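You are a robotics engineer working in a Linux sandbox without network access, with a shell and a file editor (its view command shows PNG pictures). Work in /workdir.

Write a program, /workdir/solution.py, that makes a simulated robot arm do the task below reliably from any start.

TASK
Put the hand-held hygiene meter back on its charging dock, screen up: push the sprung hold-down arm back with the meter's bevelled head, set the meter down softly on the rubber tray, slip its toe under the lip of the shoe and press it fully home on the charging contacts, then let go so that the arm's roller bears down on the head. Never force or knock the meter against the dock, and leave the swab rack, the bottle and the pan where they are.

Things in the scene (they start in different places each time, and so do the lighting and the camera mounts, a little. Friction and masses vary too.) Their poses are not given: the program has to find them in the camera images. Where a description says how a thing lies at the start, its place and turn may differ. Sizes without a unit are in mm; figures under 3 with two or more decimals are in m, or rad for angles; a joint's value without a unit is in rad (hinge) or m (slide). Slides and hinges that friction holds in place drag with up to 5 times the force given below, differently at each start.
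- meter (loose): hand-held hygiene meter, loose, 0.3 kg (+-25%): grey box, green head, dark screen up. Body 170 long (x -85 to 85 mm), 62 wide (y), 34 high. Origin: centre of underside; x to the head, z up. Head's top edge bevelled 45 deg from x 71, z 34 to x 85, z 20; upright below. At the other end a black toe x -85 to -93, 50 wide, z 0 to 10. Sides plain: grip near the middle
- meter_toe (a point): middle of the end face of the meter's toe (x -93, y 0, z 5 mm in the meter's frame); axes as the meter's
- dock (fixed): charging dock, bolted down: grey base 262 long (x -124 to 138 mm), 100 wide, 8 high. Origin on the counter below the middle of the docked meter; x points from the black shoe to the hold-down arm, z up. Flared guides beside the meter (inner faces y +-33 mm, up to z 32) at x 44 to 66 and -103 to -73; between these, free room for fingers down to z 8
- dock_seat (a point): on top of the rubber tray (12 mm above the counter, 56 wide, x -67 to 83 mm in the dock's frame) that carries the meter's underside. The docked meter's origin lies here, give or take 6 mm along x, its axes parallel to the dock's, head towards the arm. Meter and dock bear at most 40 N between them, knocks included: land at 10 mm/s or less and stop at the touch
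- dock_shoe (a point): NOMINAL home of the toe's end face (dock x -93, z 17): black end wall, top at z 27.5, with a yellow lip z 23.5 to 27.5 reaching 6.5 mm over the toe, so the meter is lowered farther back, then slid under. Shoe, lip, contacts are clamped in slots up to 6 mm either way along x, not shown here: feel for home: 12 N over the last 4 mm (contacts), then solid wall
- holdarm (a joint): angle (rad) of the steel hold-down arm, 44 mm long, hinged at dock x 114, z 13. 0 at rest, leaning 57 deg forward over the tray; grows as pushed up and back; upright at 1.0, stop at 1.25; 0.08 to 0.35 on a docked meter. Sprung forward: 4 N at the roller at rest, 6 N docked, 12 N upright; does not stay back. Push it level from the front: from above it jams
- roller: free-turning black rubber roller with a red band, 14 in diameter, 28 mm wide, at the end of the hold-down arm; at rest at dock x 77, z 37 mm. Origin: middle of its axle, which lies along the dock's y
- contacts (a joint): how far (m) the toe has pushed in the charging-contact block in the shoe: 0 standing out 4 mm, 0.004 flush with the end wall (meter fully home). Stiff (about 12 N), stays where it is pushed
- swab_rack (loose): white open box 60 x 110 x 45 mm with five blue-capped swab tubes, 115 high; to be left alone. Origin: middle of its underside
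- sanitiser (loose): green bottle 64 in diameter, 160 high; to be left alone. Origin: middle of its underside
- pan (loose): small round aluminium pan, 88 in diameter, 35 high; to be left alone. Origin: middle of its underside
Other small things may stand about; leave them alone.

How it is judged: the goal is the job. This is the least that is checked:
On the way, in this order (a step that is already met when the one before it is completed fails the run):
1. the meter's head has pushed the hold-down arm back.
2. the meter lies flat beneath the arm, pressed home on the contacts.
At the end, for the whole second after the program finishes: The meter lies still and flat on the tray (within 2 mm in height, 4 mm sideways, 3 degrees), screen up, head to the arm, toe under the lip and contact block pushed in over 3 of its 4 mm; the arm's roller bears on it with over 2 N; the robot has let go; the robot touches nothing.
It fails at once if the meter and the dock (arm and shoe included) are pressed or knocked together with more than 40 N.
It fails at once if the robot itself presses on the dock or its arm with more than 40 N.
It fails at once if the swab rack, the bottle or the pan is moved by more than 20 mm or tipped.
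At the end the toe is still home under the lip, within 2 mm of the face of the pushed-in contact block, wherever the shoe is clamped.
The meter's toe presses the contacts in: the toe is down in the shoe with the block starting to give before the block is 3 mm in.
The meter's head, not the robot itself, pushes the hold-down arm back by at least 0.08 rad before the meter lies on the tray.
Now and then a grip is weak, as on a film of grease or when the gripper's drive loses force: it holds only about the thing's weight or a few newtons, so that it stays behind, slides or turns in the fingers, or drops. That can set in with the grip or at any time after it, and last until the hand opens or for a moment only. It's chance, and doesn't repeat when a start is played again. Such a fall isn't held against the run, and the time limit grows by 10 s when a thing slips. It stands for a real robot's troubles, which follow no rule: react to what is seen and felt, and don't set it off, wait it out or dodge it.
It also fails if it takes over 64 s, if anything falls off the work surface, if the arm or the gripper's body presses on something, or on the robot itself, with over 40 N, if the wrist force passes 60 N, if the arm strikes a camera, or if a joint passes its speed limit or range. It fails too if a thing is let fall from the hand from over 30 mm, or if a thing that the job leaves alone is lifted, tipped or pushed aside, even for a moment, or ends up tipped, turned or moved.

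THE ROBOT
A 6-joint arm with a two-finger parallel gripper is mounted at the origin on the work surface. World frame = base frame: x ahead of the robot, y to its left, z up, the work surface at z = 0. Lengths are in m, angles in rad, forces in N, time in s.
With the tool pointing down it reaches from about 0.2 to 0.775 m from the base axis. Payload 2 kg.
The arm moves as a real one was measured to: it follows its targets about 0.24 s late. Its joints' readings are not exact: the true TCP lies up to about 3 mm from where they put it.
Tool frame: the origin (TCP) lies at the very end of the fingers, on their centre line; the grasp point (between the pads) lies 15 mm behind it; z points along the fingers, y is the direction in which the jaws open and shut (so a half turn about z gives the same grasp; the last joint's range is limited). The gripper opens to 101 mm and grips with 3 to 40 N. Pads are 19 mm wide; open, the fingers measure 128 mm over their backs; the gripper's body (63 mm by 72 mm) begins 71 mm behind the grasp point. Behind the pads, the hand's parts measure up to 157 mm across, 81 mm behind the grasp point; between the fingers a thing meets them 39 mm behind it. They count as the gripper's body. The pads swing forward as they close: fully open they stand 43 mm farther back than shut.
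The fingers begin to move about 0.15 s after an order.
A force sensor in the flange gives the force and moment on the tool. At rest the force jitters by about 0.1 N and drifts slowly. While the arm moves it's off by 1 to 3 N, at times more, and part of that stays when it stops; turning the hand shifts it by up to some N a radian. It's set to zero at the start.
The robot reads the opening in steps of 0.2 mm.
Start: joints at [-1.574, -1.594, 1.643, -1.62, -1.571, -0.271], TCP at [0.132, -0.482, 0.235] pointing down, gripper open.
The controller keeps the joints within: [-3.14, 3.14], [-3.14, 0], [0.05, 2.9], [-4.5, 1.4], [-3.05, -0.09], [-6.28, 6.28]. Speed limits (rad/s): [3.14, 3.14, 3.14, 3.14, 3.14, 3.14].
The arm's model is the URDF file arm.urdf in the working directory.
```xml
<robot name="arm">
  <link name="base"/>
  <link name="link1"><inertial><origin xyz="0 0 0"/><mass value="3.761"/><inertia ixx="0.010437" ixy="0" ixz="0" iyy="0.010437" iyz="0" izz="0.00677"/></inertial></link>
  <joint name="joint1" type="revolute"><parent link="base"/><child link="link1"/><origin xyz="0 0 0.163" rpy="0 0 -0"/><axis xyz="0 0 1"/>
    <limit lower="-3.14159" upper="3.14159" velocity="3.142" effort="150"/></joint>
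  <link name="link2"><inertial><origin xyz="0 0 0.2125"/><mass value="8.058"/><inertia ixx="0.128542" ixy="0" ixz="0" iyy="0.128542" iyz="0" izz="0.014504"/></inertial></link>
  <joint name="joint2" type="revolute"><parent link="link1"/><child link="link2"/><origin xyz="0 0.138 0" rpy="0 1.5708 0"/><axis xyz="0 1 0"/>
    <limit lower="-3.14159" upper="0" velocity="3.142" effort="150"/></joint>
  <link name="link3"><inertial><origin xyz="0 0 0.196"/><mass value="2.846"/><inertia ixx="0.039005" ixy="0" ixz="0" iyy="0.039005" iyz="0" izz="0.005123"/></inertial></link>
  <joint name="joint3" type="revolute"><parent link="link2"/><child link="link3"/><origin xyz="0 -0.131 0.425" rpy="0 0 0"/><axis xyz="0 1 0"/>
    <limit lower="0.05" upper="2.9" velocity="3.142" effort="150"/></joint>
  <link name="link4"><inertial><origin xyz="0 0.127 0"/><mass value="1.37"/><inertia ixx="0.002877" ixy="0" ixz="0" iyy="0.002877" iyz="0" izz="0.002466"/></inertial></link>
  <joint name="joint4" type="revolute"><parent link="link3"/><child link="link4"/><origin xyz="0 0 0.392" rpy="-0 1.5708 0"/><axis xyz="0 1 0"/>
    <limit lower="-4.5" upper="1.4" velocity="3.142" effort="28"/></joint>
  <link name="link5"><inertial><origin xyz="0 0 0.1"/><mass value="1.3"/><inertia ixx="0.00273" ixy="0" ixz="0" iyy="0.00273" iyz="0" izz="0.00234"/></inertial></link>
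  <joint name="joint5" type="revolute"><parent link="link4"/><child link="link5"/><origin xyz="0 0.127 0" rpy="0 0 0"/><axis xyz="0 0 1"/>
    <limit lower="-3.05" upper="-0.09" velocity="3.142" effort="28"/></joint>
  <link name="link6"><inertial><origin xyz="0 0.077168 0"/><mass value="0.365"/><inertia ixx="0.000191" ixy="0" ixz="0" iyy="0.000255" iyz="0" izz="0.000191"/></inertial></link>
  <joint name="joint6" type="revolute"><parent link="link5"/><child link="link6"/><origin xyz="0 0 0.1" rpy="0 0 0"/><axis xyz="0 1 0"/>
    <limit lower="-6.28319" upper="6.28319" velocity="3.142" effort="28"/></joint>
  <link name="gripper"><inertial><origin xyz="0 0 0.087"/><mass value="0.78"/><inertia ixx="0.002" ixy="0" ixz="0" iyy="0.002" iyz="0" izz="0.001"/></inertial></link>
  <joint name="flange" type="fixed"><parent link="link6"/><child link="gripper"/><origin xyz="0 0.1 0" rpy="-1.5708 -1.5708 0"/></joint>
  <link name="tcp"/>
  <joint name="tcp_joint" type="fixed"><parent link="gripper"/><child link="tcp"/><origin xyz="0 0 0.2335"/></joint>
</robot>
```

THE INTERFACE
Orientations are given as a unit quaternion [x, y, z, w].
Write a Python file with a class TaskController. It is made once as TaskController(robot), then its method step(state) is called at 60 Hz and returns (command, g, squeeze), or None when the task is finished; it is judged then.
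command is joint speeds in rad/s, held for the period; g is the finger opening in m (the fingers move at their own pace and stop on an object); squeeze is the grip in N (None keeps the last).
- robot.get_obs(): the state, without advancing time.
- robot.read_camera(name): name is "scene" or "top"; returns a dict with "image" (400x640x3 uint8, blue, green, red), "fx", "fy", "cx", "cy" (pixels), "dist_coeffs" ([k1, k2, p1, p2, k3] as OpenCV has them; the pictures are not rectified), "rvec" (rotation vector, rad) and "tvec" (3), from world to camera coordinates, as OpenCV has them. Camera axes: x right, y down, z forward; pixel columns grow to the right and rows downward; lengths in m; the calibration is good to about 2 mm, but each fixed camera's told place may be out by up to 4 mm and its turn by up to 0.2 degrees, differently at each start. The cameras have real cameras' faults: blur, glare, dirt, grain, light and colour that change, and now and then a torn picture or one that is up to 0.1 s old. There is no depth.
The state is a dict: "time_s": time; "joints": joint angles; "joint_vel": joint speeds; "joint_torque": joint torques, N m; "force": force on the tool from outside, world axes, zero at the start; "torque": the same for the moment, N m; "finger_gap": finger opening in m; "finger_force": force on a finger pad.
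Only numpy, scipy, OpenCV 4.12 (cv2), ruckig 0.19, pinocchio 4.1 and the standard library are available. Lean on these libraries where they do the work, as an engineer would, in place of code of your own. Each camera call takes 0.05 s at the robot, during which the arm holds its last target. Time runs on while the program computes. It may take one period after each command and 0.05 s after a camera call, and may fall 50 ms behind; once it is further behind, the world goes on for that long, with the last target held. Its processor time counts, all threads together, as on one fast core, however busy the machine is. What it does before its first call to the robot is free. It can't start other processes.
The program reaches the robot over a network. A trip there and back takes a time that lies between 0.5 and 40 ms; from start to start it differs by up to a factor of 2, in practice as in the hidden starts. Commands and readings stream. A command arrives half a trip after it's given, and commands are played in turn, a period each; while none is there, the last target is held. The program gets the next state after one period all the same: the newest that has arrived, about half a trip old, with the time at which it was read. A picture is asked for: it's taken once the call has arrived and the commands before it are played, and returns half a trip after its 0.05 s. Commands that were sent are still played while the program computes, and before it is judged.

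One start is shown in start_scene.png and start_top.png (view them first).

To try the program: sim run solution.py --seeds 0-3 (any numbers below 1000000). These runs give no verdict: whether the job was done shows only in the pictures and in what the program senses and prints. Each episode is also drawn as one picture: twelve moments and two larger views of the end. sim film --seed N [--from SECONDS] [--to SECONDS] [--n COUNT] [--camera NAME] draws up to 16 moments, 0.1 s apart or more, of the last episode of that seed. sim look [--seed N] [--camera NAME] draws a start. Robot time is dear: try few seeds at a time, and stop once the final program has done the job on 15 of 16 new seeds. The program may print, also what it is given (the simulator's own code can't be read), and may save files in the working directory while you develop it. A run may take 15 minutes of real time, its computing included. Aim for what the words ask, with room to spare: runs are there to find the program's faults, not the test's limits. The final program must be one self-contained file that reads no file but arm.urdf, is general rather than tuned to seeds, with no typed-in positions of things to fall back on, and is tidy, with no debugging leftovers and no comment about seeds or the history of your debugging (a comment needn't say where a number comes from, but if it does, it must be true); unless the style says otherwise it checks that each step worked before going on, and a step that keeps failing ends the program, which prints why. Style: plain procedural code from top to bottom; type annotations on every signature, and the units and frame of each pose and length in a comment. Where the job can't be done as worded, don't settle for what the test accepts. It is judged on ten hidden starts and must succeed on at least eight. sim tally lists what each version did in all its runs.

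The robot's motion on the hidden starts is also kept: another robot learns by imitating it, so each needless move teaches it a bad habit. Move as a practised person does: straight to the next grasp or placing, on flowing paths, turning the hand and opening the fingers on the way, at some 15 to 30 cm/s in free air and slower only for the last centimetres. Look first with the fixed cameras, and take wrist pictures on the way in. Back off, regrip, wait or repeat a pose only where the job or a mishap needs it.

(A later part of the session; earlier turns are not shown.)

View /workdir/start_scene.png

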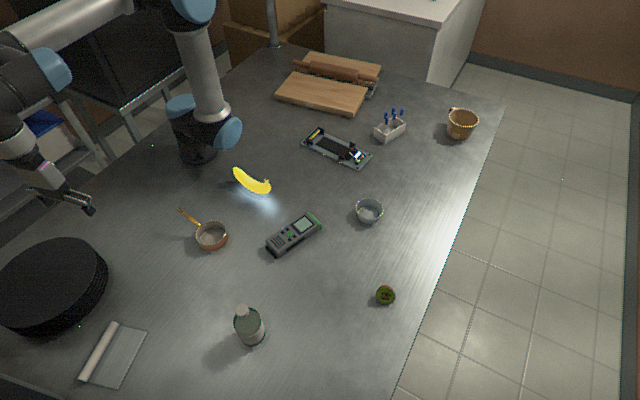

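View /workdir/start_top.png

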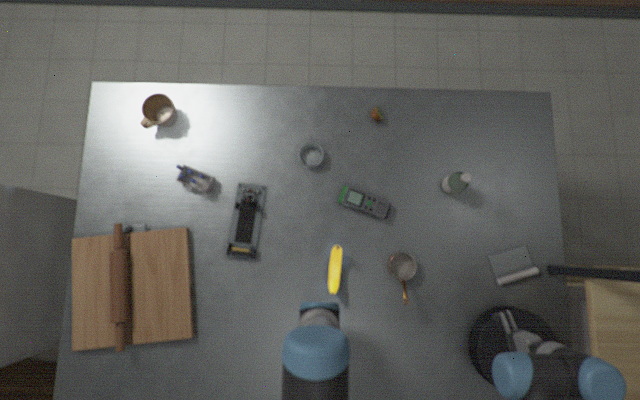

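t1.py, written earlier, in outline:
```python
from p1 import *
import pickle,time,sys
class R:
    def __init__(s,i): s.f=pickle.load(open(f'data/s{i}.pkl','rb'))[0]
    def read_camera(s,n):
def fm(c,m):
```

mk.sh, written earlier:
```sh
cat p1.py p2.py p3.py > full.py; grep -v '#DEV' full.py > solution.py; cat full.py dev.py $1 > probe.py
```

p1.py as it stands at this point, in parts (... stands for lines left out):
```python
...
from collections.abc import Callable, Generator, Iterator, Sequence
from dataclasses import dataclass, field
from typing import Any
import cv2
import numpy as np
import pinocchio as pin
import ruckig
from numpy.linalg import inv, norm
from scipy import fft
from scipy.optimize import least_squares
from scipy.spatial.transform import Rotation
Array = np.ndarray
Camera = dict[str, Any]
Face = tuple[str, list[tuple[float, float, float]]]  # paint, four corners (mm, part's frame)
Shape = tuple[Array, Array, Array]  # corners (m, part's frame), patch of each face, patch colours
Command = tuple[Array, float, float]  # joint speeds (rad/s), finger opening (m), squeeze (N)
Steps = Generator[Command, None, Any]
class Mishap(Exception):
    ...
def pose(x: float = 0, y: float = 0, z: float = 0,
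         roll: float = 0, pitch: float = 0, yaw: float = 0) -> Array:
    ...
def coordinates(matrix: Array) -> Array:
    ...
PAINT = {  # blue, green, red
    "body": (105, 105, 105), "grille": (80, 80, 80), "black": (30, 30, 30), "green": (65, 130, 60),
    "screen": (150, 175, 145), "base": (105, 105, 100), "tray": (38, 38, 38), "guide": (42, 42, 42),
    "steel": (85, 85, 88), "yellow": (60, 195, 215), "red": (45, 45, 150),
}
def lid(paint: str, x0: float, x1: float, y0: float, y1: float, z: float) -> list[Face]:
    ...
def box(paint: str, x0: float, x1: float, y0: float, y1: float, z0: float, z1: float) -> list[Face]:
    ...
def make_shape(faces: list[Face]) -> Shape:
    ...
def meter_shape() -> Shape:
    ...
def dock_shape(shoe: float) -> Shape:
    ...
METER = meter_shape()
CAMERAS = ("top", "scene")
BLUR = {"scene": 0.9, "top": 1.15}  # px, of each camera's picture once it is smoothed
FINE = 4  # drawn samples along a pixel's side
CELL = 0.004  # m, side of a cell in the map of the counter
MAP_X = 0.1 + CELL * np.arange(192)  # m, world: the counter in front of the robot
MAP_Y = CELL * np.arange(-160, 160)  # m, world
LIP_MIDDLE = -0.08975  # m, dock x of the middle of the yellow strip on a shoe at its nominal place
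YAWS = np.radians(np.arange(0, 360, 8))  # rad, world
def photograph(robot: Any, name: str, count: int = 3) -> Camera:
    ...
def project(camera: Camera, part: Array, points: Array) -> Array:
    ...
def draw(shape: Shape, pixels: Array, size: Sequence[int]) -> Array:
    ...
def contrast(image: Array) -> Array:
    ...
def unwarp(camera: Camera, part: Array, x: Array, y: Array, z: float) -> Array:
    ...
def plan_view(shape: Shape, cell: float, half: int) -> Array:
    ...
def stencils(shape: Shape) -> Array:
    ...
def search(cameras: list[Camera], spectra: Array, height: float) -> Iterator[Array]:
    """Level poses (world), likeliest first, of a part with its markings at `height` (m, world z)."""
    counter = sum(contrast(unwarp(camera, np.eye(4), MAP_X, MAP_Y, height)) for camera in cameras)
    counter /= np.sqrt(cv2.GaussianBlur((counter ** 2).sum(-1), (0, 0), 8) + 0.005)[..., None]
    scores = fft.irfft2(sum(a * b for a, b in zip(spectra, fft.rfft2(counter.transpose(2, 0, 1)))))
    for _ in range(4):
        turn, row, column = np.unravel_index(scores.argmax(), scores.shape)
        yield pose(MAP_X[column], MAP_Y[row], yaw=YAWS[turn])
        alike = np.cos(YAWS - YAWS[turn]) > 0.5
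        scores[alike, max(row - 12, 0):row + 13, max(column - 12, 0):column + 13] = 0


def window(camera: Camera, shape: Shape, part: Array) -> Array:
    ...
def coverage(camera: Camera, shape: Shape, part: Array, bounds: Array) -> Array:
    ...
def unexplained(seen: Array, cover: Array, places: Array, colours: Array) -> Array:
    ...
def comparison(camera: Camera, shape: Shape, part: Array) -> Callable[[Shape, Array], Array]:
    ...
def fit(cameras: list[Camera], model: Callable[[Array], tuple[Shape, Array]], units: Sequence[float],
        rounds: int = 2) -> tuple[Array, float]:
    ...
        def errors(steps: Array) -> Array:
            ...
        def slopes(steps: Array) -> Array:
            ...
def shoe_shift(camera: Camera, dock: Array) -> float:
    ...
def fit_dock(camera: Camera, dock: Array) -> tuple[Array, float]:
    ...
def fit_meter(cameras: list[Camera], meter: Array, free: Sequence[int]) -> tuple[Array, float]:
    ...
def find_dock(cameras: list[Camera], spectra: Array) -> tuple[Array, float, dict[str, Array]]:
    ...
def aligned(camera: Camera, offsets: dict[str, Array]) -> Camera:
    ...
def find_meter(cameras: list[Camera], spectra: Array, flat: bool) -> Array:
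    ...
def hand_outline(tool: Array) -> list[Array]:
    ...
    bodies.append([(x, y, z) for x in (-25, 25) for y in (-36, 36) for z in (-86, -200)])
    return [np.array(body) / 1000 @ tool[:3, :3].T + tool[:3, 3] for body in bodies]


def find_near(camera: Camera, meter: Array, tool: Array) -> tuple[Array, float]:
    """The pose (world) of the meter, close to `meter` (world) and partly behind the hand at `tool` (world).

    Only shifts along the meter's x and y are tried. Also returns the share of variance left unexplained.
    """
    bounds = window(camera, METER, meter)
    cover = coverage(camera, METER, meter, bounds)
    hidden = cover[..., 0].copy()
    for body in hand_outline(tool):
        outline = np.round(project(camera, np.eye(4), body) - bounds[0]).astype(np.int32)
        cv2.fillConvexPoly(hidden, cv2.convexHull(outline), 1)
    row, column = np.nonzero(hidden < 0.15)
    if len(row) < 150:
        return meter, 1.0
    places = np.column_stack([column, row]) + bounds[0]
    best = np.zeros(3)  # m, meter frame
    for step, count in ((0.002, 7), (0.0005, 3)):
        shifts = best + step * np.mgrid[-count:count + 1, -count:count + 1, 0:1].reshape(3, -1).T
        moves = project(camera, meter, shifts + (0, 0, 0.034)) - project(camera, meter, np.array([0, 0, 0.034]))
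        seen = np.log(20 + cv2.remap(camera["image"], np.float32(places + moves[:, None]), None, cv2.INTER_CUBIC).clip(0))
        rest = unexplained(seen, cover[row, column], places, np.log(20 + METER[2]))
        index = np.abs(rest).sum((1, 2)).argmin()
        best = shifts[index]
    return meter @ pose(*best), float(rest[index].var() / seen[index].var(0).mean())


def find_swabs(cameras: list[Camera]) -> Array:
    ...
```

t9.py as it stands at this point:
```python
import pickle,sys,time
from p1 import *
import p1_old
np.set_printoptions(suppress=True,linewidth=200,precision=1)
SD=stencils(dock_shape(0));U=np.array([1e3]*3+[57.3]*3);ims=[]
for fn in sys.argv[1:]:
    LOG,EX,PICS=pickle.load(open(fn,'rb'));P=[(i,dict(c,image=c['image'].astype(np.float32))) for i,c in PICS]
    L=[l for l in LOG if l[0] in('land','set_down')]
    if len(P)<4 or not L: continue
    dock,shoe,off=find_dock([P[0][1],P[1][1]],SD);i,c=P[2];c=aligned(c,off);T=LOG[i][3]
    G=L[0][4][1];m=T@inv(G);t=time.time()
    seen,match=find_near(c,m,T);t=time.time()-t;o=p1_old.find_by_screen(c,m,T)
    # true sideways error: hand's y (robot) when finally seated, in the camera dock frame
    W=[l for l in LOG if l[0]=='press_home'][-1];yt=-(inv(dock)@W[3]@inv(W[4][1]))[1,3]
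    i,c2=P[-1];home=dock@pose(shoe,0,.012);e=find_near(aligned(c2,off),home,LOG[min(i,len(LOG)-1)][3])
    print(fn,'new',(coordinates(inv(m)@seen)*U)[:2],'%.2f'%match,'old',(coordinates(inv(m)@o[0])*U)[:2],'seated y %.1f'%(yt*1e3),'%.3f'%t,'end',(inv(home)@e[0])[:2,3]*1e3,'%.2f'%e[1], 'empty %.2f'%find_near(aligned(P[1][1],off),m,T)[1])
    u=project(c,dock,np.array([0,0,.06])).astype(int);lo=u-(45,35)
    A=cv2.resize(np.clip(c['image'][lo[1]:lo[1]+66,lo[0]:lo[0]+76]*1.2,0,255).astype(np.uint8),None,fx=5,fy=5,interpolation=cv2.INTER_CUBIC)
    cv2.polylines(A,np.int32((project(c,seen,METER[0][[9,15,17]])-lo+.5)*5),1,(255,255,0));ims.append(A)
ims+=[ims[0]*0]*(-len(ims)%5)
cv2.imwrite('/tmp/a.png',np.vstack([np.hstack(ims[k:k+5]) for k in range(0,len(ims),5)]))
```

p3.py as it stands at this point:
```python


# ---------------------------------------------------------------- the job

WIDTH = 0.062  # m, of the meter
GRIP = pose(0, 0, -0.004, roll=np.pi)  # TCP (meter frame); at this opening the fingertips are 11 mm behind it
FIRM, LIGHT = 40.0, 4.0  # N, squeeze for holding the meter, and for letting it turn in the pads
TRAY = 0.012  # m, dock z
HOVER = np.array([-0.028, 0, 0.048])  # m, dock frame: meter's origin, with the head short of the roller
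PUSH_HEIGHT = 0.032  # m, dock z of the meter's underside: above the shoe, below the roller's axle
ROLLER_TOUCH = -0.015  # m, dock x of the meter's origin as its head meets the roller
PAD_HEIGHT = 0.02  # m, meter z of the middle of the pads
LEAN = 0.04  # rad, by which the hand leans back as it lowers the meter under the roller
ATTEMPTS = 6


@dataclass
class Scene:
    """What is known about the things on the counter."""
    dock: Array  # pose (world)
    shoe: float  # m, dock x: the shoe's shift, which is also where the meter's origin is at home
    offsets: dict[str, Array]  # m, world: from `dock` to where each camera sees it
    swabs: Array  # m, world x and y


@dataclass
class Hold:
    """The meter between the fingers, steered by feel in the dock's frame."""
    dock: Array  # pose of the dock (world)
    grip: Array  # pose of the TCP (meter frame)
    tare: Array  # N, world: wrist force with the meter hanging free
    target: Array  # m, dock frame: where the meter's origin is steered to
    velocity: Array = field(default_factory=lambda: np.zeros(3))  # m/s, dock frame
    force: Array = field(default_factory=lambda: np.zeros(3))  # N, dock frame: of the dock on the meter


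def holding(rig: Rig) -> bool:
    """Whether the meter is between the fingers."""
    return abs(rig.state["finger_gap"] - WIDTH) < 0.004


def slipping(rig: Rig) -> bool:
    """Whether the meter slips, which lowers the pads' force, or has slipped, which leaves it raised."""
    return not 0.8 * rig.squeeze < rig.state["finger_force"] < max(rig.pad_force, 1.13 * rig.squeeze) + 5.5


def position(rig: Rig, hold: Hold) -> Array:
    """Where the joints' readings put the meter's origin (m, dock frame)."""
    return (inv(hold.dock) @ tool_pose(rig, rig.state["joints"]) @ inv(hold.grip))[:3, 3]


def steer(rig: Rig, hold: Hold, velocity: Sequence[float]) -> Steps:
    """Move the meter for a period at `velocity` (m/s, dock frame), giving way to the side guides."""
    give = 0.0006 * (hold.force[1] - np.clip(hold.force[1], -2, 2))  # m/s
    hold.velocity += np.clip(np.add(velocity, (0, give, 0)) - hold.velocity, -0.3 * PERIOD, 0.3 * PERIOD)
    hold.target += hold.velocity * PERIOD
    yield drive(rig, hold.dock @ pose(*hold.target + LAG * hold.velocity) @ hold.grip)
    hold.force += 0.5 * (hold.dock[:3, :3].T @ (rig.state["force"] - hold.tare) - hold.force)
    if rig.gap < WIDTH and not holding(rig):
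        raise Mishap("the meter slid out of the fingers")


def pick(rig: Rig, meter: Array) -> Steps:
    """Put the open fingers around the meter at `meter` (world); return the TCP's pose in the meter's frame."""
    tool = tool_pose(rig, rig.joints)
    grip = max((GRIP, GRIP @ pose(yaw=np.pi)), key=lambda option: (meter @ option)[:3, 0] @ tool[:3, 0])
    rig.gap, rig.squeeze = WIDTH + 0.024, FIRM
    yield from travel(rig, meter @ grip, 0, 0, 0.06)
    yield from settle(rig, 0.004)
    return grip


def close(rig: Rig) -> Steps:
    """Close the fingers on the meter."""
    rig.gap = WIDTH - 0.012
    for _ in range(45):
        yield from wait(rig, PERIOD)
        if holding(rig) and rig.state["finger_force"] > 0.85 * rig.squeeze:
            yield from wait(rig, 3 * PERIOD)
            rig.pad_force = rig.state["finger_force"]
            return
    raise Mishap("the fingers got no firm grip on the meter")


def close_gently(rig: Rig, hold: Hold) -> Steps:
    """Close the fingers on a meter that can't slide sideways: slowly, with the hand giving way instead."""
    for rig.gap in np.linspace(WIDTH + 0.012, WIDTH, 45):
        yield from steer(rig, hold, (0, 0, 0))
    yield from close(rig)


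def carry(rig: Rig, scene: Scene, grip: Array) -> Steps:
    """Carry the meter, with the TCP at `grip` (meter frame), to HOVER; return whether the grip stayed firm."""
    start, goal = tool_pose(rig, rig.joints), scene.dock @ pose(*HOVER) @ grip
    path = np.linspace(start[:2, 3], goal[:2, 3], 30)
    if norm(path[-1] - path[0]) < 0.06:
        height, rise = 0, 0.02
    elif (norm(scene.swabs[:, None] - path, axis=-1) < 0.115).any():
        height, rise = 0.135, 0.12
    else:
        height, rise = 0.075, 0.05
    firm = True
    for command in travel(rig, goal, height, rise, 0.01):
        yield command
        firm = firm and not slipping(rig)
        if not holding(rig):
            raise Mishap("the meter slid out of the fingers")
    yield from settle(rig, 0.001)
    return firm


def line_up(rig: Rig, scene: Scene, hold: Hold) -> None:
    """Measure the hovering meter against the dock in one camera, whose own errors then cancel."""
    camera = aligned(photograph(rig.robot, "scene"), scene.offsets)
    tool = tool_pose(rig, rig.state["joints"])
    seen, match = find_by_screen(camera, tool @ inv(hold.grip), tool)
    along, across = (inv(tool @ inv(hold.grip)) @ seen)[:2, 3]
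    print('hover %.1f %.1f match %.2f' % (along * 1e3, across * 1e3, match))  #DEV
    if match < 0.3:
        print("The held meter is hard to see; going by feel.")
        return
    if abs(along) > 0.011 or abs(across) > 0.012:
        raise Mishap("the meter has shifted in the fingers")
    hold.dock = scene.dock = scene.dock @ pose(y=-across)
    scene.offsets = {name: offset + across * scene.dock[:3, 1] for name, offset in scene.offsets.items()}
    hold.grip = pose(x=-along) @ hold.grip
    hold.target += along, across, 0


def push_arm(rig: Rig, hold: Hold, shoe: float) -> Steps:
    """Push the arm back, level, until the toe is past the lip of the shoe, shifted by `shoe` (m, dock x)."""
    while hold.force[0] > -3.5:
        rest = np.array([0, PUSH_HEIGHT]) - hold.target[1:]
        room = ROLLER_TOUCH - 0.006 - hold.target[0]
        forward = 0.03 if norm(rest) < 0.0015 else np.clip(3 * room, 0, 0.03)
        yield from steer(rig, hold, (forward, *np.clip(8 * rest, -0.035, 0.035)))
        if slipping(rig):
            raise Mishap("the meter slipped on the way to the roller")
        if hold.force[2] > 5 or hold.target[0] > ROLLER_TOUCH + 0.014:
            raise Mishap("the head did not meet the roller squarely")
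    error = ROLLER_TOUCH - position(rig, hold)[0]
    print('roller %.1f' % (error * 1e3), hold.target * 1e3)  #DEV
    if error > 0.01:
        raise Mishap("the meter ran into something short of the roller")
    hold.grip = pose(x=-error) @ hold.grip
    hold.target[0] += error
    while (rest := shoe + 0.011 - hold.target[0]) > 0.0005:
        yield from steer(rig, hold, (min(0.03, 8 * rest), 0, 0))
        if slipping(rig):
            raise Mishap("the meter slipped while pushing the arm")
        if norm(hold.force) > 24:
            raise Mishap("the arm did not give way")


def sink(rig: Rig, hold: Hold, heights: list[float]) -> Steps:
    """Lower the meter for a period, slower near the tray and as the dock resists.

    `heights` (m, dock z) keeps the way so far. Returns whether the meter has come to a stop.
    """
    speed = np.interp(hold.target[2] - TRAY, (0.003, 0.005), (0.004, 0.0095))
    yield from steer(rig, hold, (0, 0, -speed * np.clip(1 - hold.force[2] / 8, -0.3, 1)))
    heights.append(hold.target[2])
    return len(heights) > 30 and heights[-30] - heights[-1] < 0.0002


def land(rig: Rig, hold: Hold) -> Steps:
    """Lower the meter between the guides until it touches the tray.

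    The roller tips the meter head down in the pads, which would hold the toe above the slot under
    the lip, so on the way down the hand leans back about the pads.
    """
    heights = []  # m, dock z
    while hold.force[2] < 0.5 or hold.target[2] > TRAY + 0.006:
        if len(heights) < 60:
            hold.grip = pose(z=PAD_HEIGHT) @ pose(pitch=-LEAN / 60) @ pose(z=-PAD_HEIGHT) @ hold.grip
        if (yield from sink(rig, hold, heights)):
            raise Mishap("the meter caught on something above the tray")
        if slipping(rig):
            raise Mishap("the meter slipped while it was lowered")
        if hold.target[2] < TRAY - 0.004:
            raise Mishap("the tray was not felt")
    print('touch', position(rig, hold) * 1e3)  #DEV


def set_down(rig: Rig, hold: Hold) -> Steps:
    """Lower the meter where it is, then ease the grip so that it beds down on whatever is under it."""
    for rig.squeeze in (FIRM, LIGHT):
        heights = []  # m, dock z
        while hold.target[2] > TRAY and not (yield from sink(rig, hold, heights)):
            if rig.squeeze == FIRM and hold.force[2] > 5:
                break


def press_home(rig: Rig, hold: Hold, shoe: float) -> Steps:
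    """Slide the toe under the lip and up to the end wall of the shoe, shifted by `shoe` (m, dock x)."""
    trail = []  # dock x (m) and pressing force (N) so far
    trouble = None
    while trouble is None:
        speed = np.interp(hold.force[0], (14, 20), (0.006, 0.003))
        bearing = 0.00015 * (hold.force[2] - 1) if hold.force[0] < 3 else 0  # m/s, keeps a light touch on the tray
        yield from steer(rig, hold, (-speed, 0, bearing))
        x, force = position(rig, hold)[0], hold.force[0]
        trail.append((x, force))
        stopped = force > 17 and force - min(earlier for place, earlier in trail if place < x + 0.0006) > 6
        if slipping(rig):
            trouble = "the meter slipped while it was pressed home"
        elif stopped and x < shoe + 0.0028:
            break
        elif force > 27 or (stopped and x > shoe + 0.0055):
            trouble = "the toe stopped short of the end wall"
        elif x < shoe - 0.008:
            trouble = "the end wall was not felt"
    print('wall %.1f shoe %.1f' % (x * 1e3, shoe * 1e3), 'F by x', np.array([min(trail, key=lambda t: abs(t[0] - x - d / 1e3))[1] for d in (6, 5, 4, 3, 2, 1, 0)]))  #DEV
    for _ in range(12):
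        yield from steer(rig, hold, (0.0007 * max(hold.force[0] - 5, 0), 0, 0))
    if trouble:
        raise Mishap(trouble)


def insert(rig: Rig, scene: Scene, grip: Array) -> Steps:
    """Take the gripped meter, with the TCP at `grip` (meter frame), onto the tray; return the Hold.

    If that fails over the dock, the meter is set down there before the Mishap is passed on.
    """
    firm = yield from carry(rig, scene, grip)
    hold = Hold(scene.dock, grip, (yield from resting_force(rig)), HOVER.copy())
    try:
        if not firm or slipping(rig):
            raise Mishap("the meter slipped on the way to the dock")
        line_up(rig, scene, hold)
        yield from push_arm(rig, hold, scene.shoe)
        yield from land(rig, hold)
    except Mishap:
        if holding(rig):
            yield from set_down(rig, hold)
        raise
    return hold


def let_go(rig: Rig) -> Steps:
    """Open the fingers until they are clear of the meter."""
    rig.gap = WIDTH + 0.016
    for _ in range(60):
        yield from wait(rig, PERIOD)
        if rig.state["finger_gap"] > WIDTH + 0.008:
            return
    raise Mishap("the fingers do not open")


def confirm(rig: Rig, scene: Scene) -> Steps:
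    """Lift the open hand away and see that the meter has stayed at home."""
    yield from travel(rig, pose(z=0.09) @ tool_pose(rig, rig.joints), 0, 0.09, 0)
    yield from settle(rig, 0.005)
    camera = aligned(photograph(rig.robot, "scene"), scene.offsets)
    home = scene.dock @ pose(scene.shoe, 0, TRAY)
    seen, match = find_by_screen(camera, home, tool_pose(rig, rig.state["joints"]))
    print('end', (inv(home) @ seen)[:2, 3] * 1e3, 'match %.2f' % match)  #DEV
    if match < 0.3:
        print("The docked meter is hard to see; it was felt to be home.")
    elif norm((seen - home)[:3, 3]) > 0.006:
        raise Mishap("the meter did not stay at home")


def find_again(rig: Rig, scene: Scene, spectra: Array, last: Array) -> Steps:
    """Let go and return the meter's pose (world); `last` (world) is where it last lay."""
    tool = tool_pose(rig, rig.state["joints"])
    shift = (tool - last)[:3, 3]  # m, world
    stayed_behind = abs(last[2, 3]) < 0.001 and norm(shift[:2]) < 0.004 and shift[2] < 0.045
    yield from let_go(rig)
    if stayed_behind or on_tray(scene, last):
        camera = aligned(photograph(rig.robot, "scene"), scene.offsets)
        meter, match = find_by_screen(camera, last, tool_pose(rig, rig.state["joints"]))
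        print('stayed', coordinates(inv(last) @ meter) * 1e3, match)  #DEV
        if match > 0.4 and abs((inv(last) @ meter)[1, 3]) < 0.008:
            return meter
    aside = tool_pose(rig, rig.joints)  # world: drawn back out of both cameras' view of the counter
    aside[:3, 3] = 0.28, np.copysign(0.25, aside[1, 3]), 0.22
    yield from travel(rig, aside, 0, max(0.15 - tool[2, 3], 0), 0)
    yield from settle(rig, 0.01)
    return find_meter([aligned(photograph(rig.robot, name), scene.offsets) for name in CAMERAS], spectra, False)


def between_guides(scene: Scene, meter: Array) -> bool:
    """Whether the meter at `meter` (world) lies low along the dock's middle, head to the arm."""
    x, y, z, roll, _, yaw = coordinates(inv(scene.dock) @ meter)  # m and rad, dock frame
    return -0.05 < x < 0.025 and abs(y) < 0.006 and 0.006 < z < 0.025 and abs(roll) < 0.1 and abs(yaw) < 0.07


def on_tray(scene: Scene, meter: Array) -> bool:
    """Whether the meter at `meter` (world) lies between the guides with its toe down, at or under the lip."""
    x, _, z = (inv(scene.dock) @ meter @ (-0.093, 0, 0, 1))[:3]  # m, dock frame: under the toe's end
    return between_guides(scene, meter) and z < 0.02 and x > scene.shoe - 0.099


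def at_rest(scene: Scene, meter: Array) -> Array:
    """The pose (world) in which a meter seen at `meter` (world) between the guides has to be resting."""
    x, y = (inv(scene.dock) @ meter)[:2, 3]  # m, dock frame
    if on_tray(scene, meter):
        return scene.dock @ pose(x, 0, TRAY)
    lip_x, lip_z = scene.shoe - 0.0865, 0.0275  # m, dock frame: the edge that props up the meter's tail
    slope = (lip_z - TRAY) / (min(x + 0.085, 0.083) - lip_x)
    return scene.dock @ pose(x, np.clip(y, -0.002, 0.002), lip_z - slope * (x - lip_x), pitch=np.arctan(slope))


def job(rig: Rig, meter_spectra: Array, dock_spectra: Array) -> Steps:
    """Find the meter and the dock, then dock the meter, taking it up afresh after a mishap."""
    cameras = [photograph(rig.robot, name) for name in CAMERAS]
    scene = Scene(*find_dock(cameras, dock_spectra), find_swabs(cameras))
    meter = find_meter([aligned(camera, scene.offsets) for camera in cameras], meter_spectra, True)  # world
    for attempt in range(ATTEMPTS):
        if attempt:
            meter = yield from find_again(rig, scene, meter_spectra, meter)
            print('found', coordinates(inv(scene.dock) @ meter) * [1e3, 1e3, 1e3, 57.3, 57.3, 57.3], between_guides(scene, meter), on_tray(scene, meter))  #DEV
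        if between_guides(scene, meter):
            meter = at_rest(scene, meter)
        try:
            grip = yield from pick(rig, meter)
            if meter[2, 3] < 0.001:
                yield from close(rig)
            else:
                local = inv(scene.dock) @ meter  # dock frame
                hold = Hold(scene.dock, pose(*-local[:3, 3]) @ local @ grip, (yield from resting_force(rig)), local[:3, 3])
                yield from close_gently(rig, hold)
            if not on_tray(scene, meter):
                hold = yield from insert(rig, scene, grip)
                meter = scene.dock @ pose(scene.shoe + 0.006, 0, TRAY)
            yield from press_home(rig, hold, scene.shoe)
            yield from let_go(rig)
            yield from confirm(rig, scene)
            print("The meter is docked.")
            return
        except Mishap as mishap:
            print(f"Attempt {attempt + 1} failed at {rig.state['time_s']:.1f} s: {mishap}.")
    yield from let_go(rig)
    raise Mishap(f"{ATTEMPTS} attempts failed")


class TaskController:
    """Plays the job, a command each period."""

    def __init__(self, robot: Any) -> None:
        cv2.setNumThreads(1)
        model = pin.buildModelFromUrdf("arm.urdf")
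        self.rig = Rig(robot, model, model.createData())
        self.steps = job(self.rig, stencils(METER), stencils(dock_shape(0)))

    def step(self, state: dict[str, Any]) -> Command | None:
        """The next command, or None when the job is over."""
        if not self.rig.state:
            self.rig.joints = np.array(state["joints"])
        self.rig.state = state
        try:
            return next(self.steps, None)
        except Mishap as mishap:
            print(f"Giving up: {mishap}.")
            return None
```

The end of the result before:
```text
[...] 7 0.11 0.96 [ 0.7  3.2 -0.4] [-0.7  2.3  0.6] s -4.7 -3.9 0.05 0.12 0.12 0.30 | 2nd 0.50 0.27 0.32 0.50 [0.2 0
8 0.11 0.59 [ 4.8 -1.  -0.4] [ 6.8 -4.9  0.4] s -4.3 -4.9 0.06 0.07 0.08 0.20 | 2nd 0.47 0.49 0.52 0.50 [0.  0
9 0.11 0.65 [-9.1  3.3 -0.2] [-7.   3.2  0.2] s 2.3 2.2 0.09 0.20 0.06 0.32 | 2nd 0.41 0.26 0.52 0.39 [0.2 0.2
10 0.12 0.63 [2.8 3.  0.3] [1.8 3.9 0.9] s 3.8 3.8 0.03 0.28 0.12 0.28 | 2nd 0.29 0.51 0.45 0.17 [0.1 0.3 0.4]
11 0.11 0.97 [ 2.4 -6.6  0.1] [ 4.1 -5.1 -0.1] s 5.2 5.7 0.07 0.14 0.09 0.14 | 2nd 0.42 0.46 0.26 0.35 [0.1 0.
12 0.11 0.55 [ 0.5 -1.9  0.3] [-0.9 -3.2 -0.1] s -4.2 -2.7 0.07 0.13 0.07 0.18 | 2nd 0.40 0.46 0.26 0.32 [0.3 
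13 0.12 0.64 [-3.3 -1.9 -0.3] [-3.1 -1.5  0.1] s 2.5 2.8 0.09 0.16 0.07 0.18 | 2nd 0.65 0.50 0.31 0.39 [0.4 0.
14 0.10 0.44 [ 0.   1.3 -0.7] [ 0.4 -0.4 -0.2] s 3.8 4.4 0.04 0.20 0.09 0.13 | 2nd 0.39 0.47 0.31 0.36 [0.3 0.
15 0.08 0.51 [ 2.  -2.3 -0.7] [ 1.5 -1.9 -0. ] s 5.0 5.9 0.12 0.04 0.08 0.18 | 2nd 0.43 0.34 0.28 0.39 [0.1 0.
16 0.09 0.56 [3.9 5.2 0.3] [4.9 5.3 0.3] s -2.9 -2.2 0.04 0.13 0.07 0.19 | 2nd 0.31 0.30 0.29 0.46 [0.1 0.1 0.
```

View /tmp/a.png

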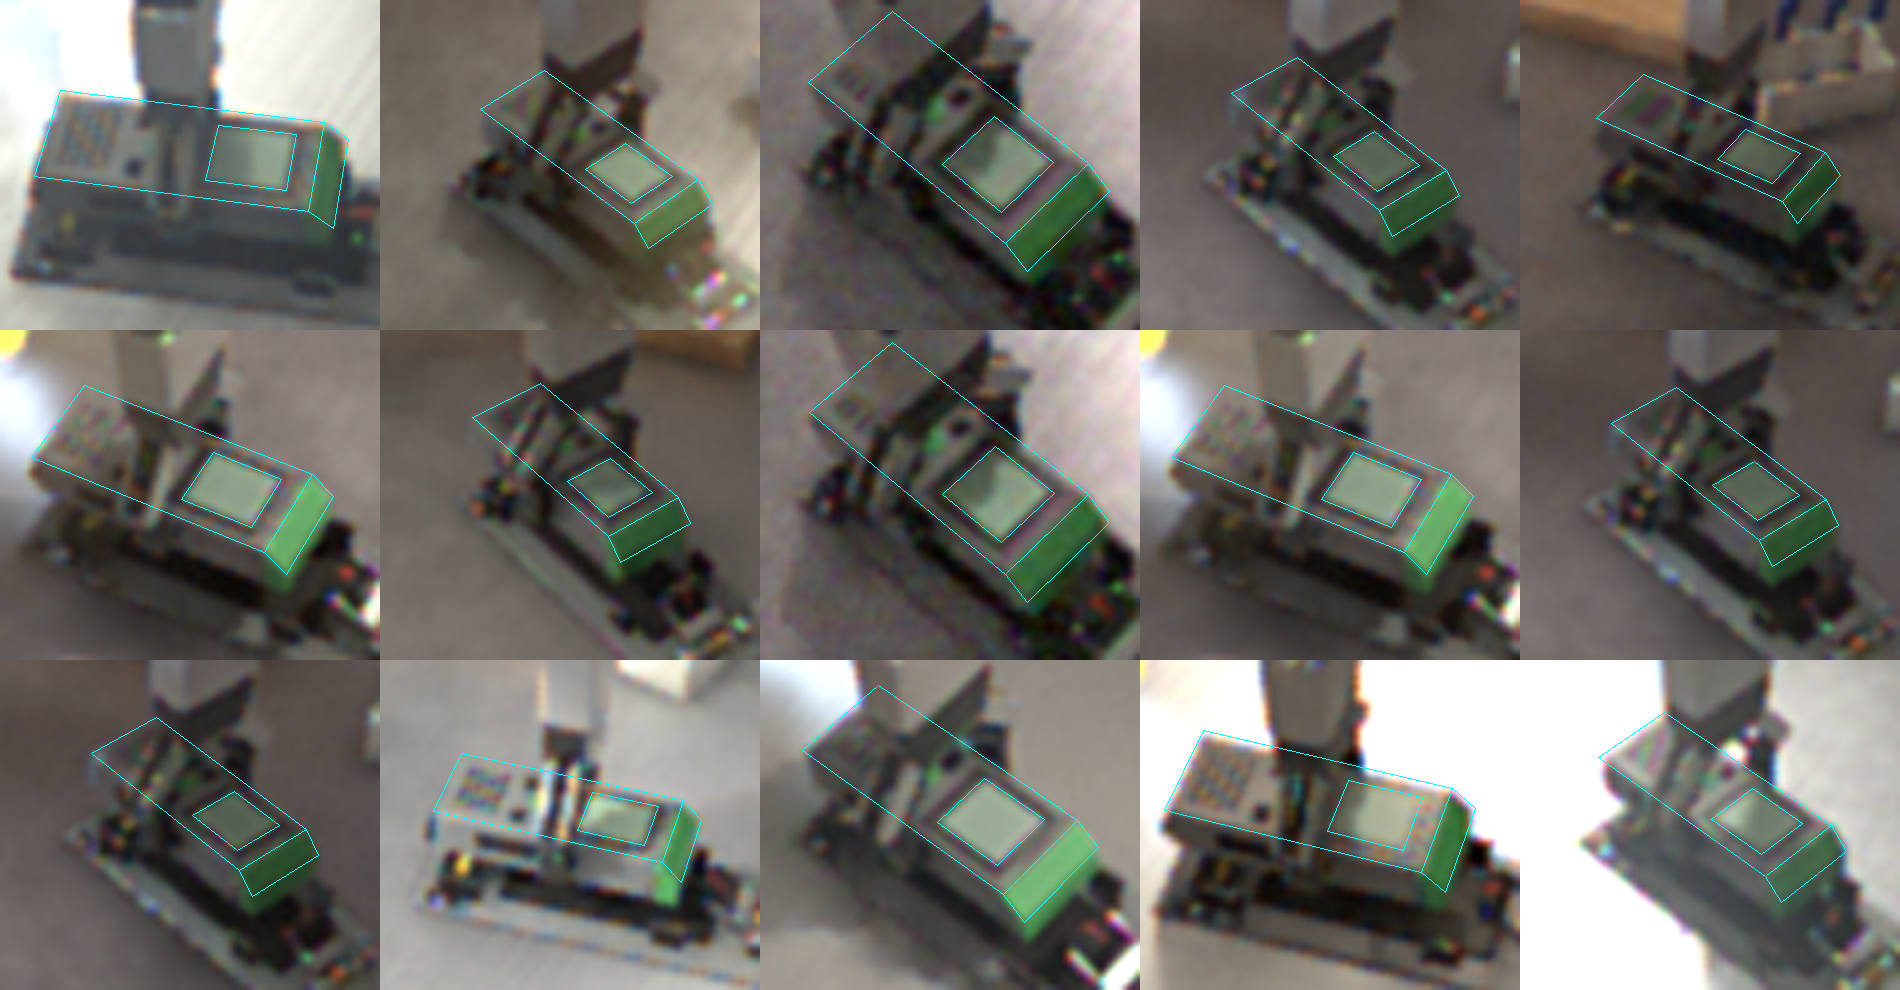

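```bash
cd /workdir; python - <<'E'
s=open('p1.py').read()
s=s.replace("Also returns the share of variance left unexplained.","Also returns how well its green parts match, up to 1.")
s=s.replace("        return meter, 1.0\n","        return meter, 0.0\n")
s=s.replace('''    return meter @ pose(*best), float(rest[index].var() / seen[index].var(0).mean())''','''    greenness = np.array([-1, 2, -1])
    return meter @ pose(*best), np.corrcoef(seen[index] @ greenness, cover[row, column] @ METER[2] @ greenness)[0, 1]''')
open('p1.py','w').write(s)
s=open('p3.py').read()
s=s.replace('find_by_screen','find_near')
s=s.replace('''    give = 0.0006 * (hold.force[1] - np.clip(hold.force[1], -2, 2))  # m/s''','''    slack = 2.0 if hold.force[2] < 2 else 0.7  # N; on a guide's flare most of the force points up
    give = 0.0007 * (hold.force[1] - np.clip(hold.force[1], -slack, slack))  # m/s''')
s=s.replace('''    for rig.gap in np.linspace(WIDTH + 0.012, WIDTH, 45):
        yield from steer(rig, hold, (0, 0, 0))
    yield from close(rig)
''','''    for rig.gap in np.linspace(WIDTH + 0.015, WIDTH, 54):
        yield from steer(rig, hold, (0, 0, 0.0003 * max(hold.force[2] - 2, 0)))
    yield from close(rig)
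''')
s=s.replace('''        bearing = 0.00015 * (hold.force[2] - 1) if hold.force[0] < 3 else 0  # m/s, keeps a light touch on the tray
        yield from steer(rig, hold, (-speed, 0, bearing))
''','''        lift = 0.0002 * (hold.force[2] - 1)  # m/s, keeps a light touch on the tray
        yield from steer(rig, hold, (-speed, 0, lift if hold.force[0] < 3 else max(lift, 0)))
''')
s=s.replace('''    hold.dock = scene.dock = scene.dock @ pose(y=-across)
    scene.offsets = {name: offset + across * scene.dock[:3, 1] for name, offset in scene.offsets.items()}
''','''    shift_dock(scene, -across)
    hold.dock = scene.dock
''').replace('''def line_up(''','''def shift_dock(scene: Scene, shift: float) -> None:
    """Correct, by `shift` (m, dock y), where the arm takes the dock and all that the cameras see to be."""
    scene.dock = scene.dock @ pose(y=shift)
    scene.offsets = {name: offset - shift * scene.dock[:3, 1] for name, offset in scene.offsets.items()}


def line_up(''')
a=s.index('def pick(');b=s.index('def close(')
reach=s[a:b]
s=s[:a]+s[b:]
a=s.index('def close_gently(');b=s.index('def carry(')
s=s[:a]+'''def pick(rig: Rig, scene: Scene, meter: Array) -> Steps:
    """Grip the meter lying at `meter` (world); return the TCP's pose (meter frame) and the wrist's tare (N, world)."""
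    tool = tool_pose(rig, rig.joints)
    grip = max((GRIP, GRIP @ pose(yaw=np.pi)), key=lambda option: (meter @ option)[:3, 0] @ tool[:3, 0])
    rig.gap, rig.squeeze = WIDTH + 0.024, FIRM
    yield from travel(rig, meter @ grip, 0, 0, 0.06)
    yield from settle(rig, 0.004)
    tare = rig.state["force"]
    if meter[2, 3] > 0.001:  # on the dock it can't slide to meet the fingers: close slowly and give way instead
        tare = yield from resting_force(rig)
        hold = Hold(meter, grip, tare, np.zeros(3))
        for rig.gap in np.linspace(WIDTH + 0.015, WIDTH, 54):
            yield from steer(rig, hold, (0, 0, 0.0003 * max(hold.force[2] - 2, 0)))
        if between_guides(scene, meter):
            shift_dock(scene, hold.target[1])
    yield from close(rig)
    grip = grip.copy()
    grip[2, 3] = (inv(meter) @ tool_pose(rig, rig.state["joints"]))[2, 3]
    return grip, tare


'''+s[b:]
s=s.replace('def shift_dock','def shift_dock')
a=s.index("        if between_guides(scene, meter):\n            meter = at_rest");b=s.index('            yield from press_home(rig, hold, scene.shoe)')
s=s[:a]+'''        if between_guides(scene, meter):
            meter = at_rest(scene, meter)
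        seated = on_tray(scene, meter)
        try:
            grip, tare = yield from pick(rig, scene, meter)
            if seated:
                hold = Hold(scene.dock, grip, tare, (inv(scene.dock) @ tool_pose(rig, rig.joints) @ inv(grip))[:3, 3])
            else:
                hold = yield from insert(rig, scene, grip)
            meter = scene.dock @ pose(scene.shoe + 0.006, 0, TRAY)
'''+s[b:]
s=s.replace('''    """The meter between the fingers, steered by feel in the dock's frame."""
    dock: Array  # pose of the dock (world)
    grip: Array  # pose of the TCP (meter frame)
    tare: Array  # N, world: wrist force with the meter hanging free
    target: Array  # m, dock frame: where the meter's origin is steered to
    velocity: Array = field(default_factory=lambda: np.zeros(3))  # m/s, dock frame
    force: Array = field(default_factory=lambda: np.zeros(3))  # N, dock frame: of the dock on the meter
''','''    """The meter between the fingers, steered by feel in a frame that it stays parallel to."""
    frame: Array  # pose of that frame (world): the dock's, except while the fingers close
    grip: Array  # pose of the TCP (meter frame)
    tare: Array  # N, world: wrist force before any contact
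    target: Array  # m, in `frame`: where the meter's origin is steered to
    velocity: Array = field(default_factory=lambda: np.zeros(3))  # m/s, in `frame`
    force: Array = field(default_factory=lambda: np.zeros(3))  # N, in `frame`: contact force on the hand
''').replace('hold.dock','hold.frame').replace("origin (m, dock frame).\"\"\"\n    return (inv(hold","origin (m, hold's frame).\"\"\"\n    return (inv(hold").replace("at `velocity` (m/s, dock frame)","at `velocity` (m/s, hold's frame)")
open('p3.py','w').write(s)
E
sed -i 's/hold.dock/hold.frame/' dev.py; OMP_NUM_THREADS=1 python t9.py data/r_* | cut -d' ' -f1,5- ; cat > t10.py <<'E'
from t1 import *
import p1,inspect
src=inspect.getsource(p1.search).replace('yield pose(MAP_X[column], MAP_Y[row], yaw=YAWS[turn])','yield (round(float(scores.max()),1),int(MAP_X[column]*1e3),int(MAP_Y[row]*1e3))');exec(src)
for i in range(17):
    r=R(i);cams=[photograph(r,n) for n in('top','scene')];print(i,list(search(cams,SM,.034))[:3],list(search(cams,SD,.015))[:3])
E
python t10.py
```

```text
data/r_217051.pkl 0.92 old [-0.4 -0. ] seated y -0.1 0.047 end [-0.5  0. ] 0.74 empty -0.02
data/r_217085.pkl ] 0.89 old [ 1.2 -0.5] seated y 0.1 0.015 end [-1.   0.5] 0.52 empty 0.10
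data/r_221656.pkl 2.5] 0.92 old [2.5 2.3] seated y 2.1 0.024 end [-0.5  0.5] 0.60 empty 0.11
data/r_221892.pkl -0.5] 0.92 old [ 1.2 -1.2] seated y -0.6 0.017 end [-0.5  0.5] 0.52 empty -0.04
data/r_222264.pkl ] 0.88 old [0.8 0.2] seated y -0.0 0.024 end [0.  0.5] 0.70 empty 0.02
data/r_223344.pkl ] 0.93 old [ 1.  -0.1] seated y -0.3 0.035 end [-1.  0.] 0.60 empty -0.06
data/r_224822.pkl -3.5] 0.92 old [ 2.6 -3.9] seated y -3.7 0.017 end [ 0.5 -0.5] 0.60 empty 0.30
data/r_224839.pkl 0.91 old [2.8 2.2] seated y 2.0 0.028 end [-0.5  0.5] 0.59 empty 0.12
data/r_225420.pkl 0. ] 0.94 old [ 0.1 -0.2] seated y -0.8 0.032 end [-0.5  0.5] 0.56 empty -0.06
data/r_226163.pkl  -0.5] 0.93 old [ 1.2 -1. ] seated y -1.3 0.017 end [0. 0.] 0.48 empty -0.04
data/r_228821.pkl  -0.5] 0.93 old [ 1.1 -1.1] seated y -1.0 0.023 end [-0.5  0.5] 0.53 empty -0.05
data/r_228843.pkl -2. ] 0.87 old [-0.1 -2.1] seated y -2.6 0.032 end [-0.5  0.5] 0.72 empty -0.03
data/r_228889.pkl ] 0.89 old [1.  1.1] seated y 1.0 0.036 end [-0.5 -0. ] 0.63 empty 0.05
data/r_229347.pkl 3.5] 0.89 old [ 8.  -3.2] seated y 5.9 0.032 end [ 0.5 -2.5] 0.54 empty 0.02
data/r_229413.pkl 0.89 old [-0.5  0. ] seated y 0.2 0.021 end [0.5 1.5] 0.52 empty 0.04
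0 [(139.8, 700, -60), (72.3, 692, 4), (58.8, 712, 96)] [(119.9, 484, 248), (76.0, 451, 260), (74.7, 320, 452)]
1 [(139.9, 564, 200), (81.3, 516, 160), (78.5, 459, 84)] [(163.7, 568, -148), (83.2, 400, -212), (80.7, 592, -140)]
2 [(150.5, 560, -148), (80.6, 416, -208), (73.8, 508, -184)] [(134.7, 524, 200), (87.3, 536, 196), (75.8, 484, 212)]
3 [(159.6, 564, -116), (84.7, 608, -164), (77.3, 644, -252)] [(131.5, 532, 220), (101.6, 540, 212), (81.7, 556, -104)]
4 [(142.5, 516, 256), (79.3, 360, 248), (69.0, 451, 240)] [(195.2, 568, -120), (83.9, 532, -128), (78.7, 584, -120)]
5 [(87.9, 632, 124), (56.7, 692, 96), (56.2, 216, -128)] [(150.1, 504, -296), (87.4, 324, -264), (83.2, 480, -292)]
6 [(157.6, 584, -184), (81.4, 592, -248), (78.3, 628, -336)] [(154.9, 536, 292), (93.0, 356, 312), (88.9, 512, 292)]
7 [(113.4, 556, 352), (62.3, 568, 416), (55.1, 540, 380)] [(151.4, 536, -180), (83.7, 560, -188), (79.4, 508, -176)]
8 [(131.9, 568, -200), (72.1, 632, -212), (56.5, 712, -260)] [(162.5, 572, 184), (92.8, 396, 152), (87.9, 548, 176)]
9 [(93.7, 492, 168), (55.3, 172, -100), (54.1, 236, -132)] [(128.9, 576, -104), (86.5, 544, -112), (79.5, 212, -164)]
10 [(124.5, 508, -224), (68.2, 552, -268), (60.5, 620, -332)] [(160.0, 516, 100), (100.6, 500, -212), (89.6, 520, -232)]
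11 [(119.3, 608, 296), (74.0, 628, 356), (53.8, 200, -116)] [(202.6, 480, -328), (91.0, 500, -332), (79.4, 448, -320)]
12 [(139.2, 459, -104), (72.8, 436, -44), (58.3, 424, 196)] [(147.4, 428, 208), (103.5, 455, 196), (89.6, 260, 276)]
13 [(103.5, 520, 264), (54.4, 564, 308), (51.9, 508, 232)] [(147.4, 540, -164), (94.0, 560, -168), (82.6, 508, -160)]
14 [(129.6, 640, 128), (68.4, 600, 176), (63.6, 568, 264)] [(201.7, 492, -132), (76.3, 508, -128), (73.6, 455, -148)]
15 [(148.6, 528, -228), (72.6, 532, -292), (66.5, 520, -384)] [(193.7, 472, 184), (92.0, 492, 176), (88.1, 440, 188)]
16 [(113.8, 628, 188), (60.6, 636, 252), (54.9, 668, 336)] [(178.6, 520, -216), (77.3, 548, -220), (74.7, 339, -200)]
```

```bash
cd /workdir; python - <<'E'
s=open('p3.py').read()
s=s.replace('''    if match < 0.3:
        print("The held''','''    if match < 0.6:
        print("The held''').replace('''    if match < 0.3:
        print("The docked''','''    if match < 0.35:
        print("The docked''')
open('p3.py','w').write(s)
E
sh mk.sh; sim run probe.py --seeds 9,0,12-15 | grep -v drawn
```

```text
seed 9: ran (16.22 s, 0.39 s of it while the program computed)
  peaks (forces smoothed over 0.04 s; joint_speed as a share of its limit): {'wrist_N': 20.97, 'joint_speed': 0.39}
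  printed:
    hover -1.5 4.0 match 0.89
    roller -0.5 [-10.68   0.    32.03]
    touch [10.87  0.26 14.16]
    wall 2.1 shoe 2.0 F by x [-1.4  -0.72  9.09  8.44  8.06  7.91 17.53]
    end [-0.  -0.5] match 0.56
    The meter is docked.
    /workdir/data/r_232177.pkl pick@0.0 carry@4.9 job@7.3 push_arm@7.4 land@9.4 press_home@11.3 let_go@13.7 confirm@13.9 job@14.8
seed 0: ran (36.96 s, 1.15 s of it while the program computed)
  peaks (forces smoothed over 0.04 s; joint_speed as a share of its limit): {'wrist_N': 19.71, 'joint_speed': 0.6}
  printed:
    hover -4.0 3.5 match 0.74
    roller -2.7 [-8.7   0.   32.02]
    touch [ 3.97  0.24 18.33]
    wall 2.6 shoe -5.6 F by x [-4.3  -4.3  -4.3  -4.3  -4.3  -3.37 17.3 ]
    Attempt 1 failed at 12.1 s: the toe stopped short of the end wall.
    stayed [11. -4.  0.  0.  0.  0.] 0.14645202678637567
    found [-0.11 -0.62 17.66  0.    5.38  0.06] True False
    hover 9.5 -4.0 match 0.75
    Attempt 2 failed at 21.2 s: the head did not meet the roller squarely.
    found [-24.41  -0.13  20.79   0.     5.59  -1.52] True False
    hover 2.5 3.0 match 0.73
    roller -2.1 [-8.96  0.   32.03]
    touch [ 3.67 -0.37 12.97]
    wall -5.7 shoe -5.6 F by x [-0.63 -1.02  8.7   8.74  9.08  9.35 17.31]
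    end [-0.5  0.5] match 0.49
    The meter is docked.
    /workdir/data/r_233200.pkl pick@0.0 carry@4.7 job@7.5 push_arm@7.6 land@9.5 press_home@11.1 find_again@12.1 pick@14.4 carry@18.4 job@19.3 push_arm@19.4 set_down@20.2 find_again@21.2 pick@23.2 carry@27.0 job@27.8 push_arm@27.9 land@29.7 press_home@32.0 let_go@34.4 confirm@34.6 job@35.5
seed 12: ran (18.22 s, 0.34 s of it while the program computed)
  peaks (forces smoothed over 0.04 s; joint_speed as a share of its limit): {'wrist_N': 20.01, 'joint_speed': 0.31}
  printed:
    hover 1.5 3.5 match 0.94
    roller -0.1 [-11.13   0.    32.04]
    touch [13.94  0.1  13.76]
    wall 4.4 shoe 5.5 F by x [-2.15 -1.54  8.6   8.87  8.63  8.63 17.53]
    end [-0.5  0. ] match 0.59
    The meter is docked.
    /workdir/data/r_232303.pkl pick@0.0 carry@5.4 job@9.0 push_arm@9.1 land@11.2 press_home@13.2 let_go@15.7 confirm@15.9 job@16.8
seed 13: ran (17.63 s, 0.54 s of it while the program computed)
  peaks (forces smoothed over 0.04 s; joint_speed as a share of its limit): {'wrist_N': 20.1, 'joint_speed': 0.37}
  printed:
    hover -0.5 2.5 match 0.89
    roller -0.7 [-10.48   0.    32.03]
    touch [11.77  0.16 12.45]
    wall 2.6 shoe 2.7 F by x [-1.19 -0.99  7.9   8.23  8.45  8.59 17.43]
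    end [-0.5 -0.5] match 0.63
    The meter is docked.
    /workdir/data/r_232291.pkl pick@0.0 carry@5.3 job@8.2 push_arm@8.3 land@10.3 press_home@12.7 let_go@15.1 confirm@15.3 job@16.2
seed 14: ran (23.86 s, 0.64 s of it while the program computed)
  peaks (forces smoothed over 0.04 s; joint_speed as a share of its limit): {'wrist_N': 19.19, 'joint_speed': 0.37}
  printed:
    Attempt 1 failed at 5.7 s: the meter slid out of the fingers.
    found [156.68 188.97   0.     0.    -0.   103.79] False False
    hover -8.0 6.5 match 0.92
    roller -0.1 [-11.26   0.    32.03]
    touch [12.76  0.28 13.04]
    wall 3.7 shoe 4.1 F by x [-2.45 -2.15  8.45  8.05  8.45  8.34 17.05]
    end [-0.5 -0.5] match 0.60
    The meter is docked.
    /workdir/data/r_233248.pkl pick@0.0 carry@4.9 find_again@5.7 pick@8.3 carry@11.8 job@14.4 push_arm@14.6 land@16.7 press_home@18.9 let_go@21.3 confirm@21.5 job@22.4
seed 15: ran (16.33 s, 0.37 s of it while the program computed)
  peaks (forces smoothed over 0.04 s; joint_speed as a share of its limit): {'wrist_N': 19.57, 'joint_speed': 0.28}
  printed:
    hover 1.0 1.5 match 0.94
    roller -1.0 [-10.21   0.    32.03]
    touch [13.55 -0.2  13.53]
    wall 3.7 shoe 5.4 F by x [-1.21 -0.74  9.11  9.01  8.46  8.46 17.37]
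    end [-0.5  0. ] match 0.62
    The meter is docked.
    /workdir/data/r_232854.pkl pick@0.0 carry@3.9 job@6.8 push_arm@6.9 land@9.1 press_home@11.1 let_go@13.8 confirm@14.0 job@14.9
6 run
```

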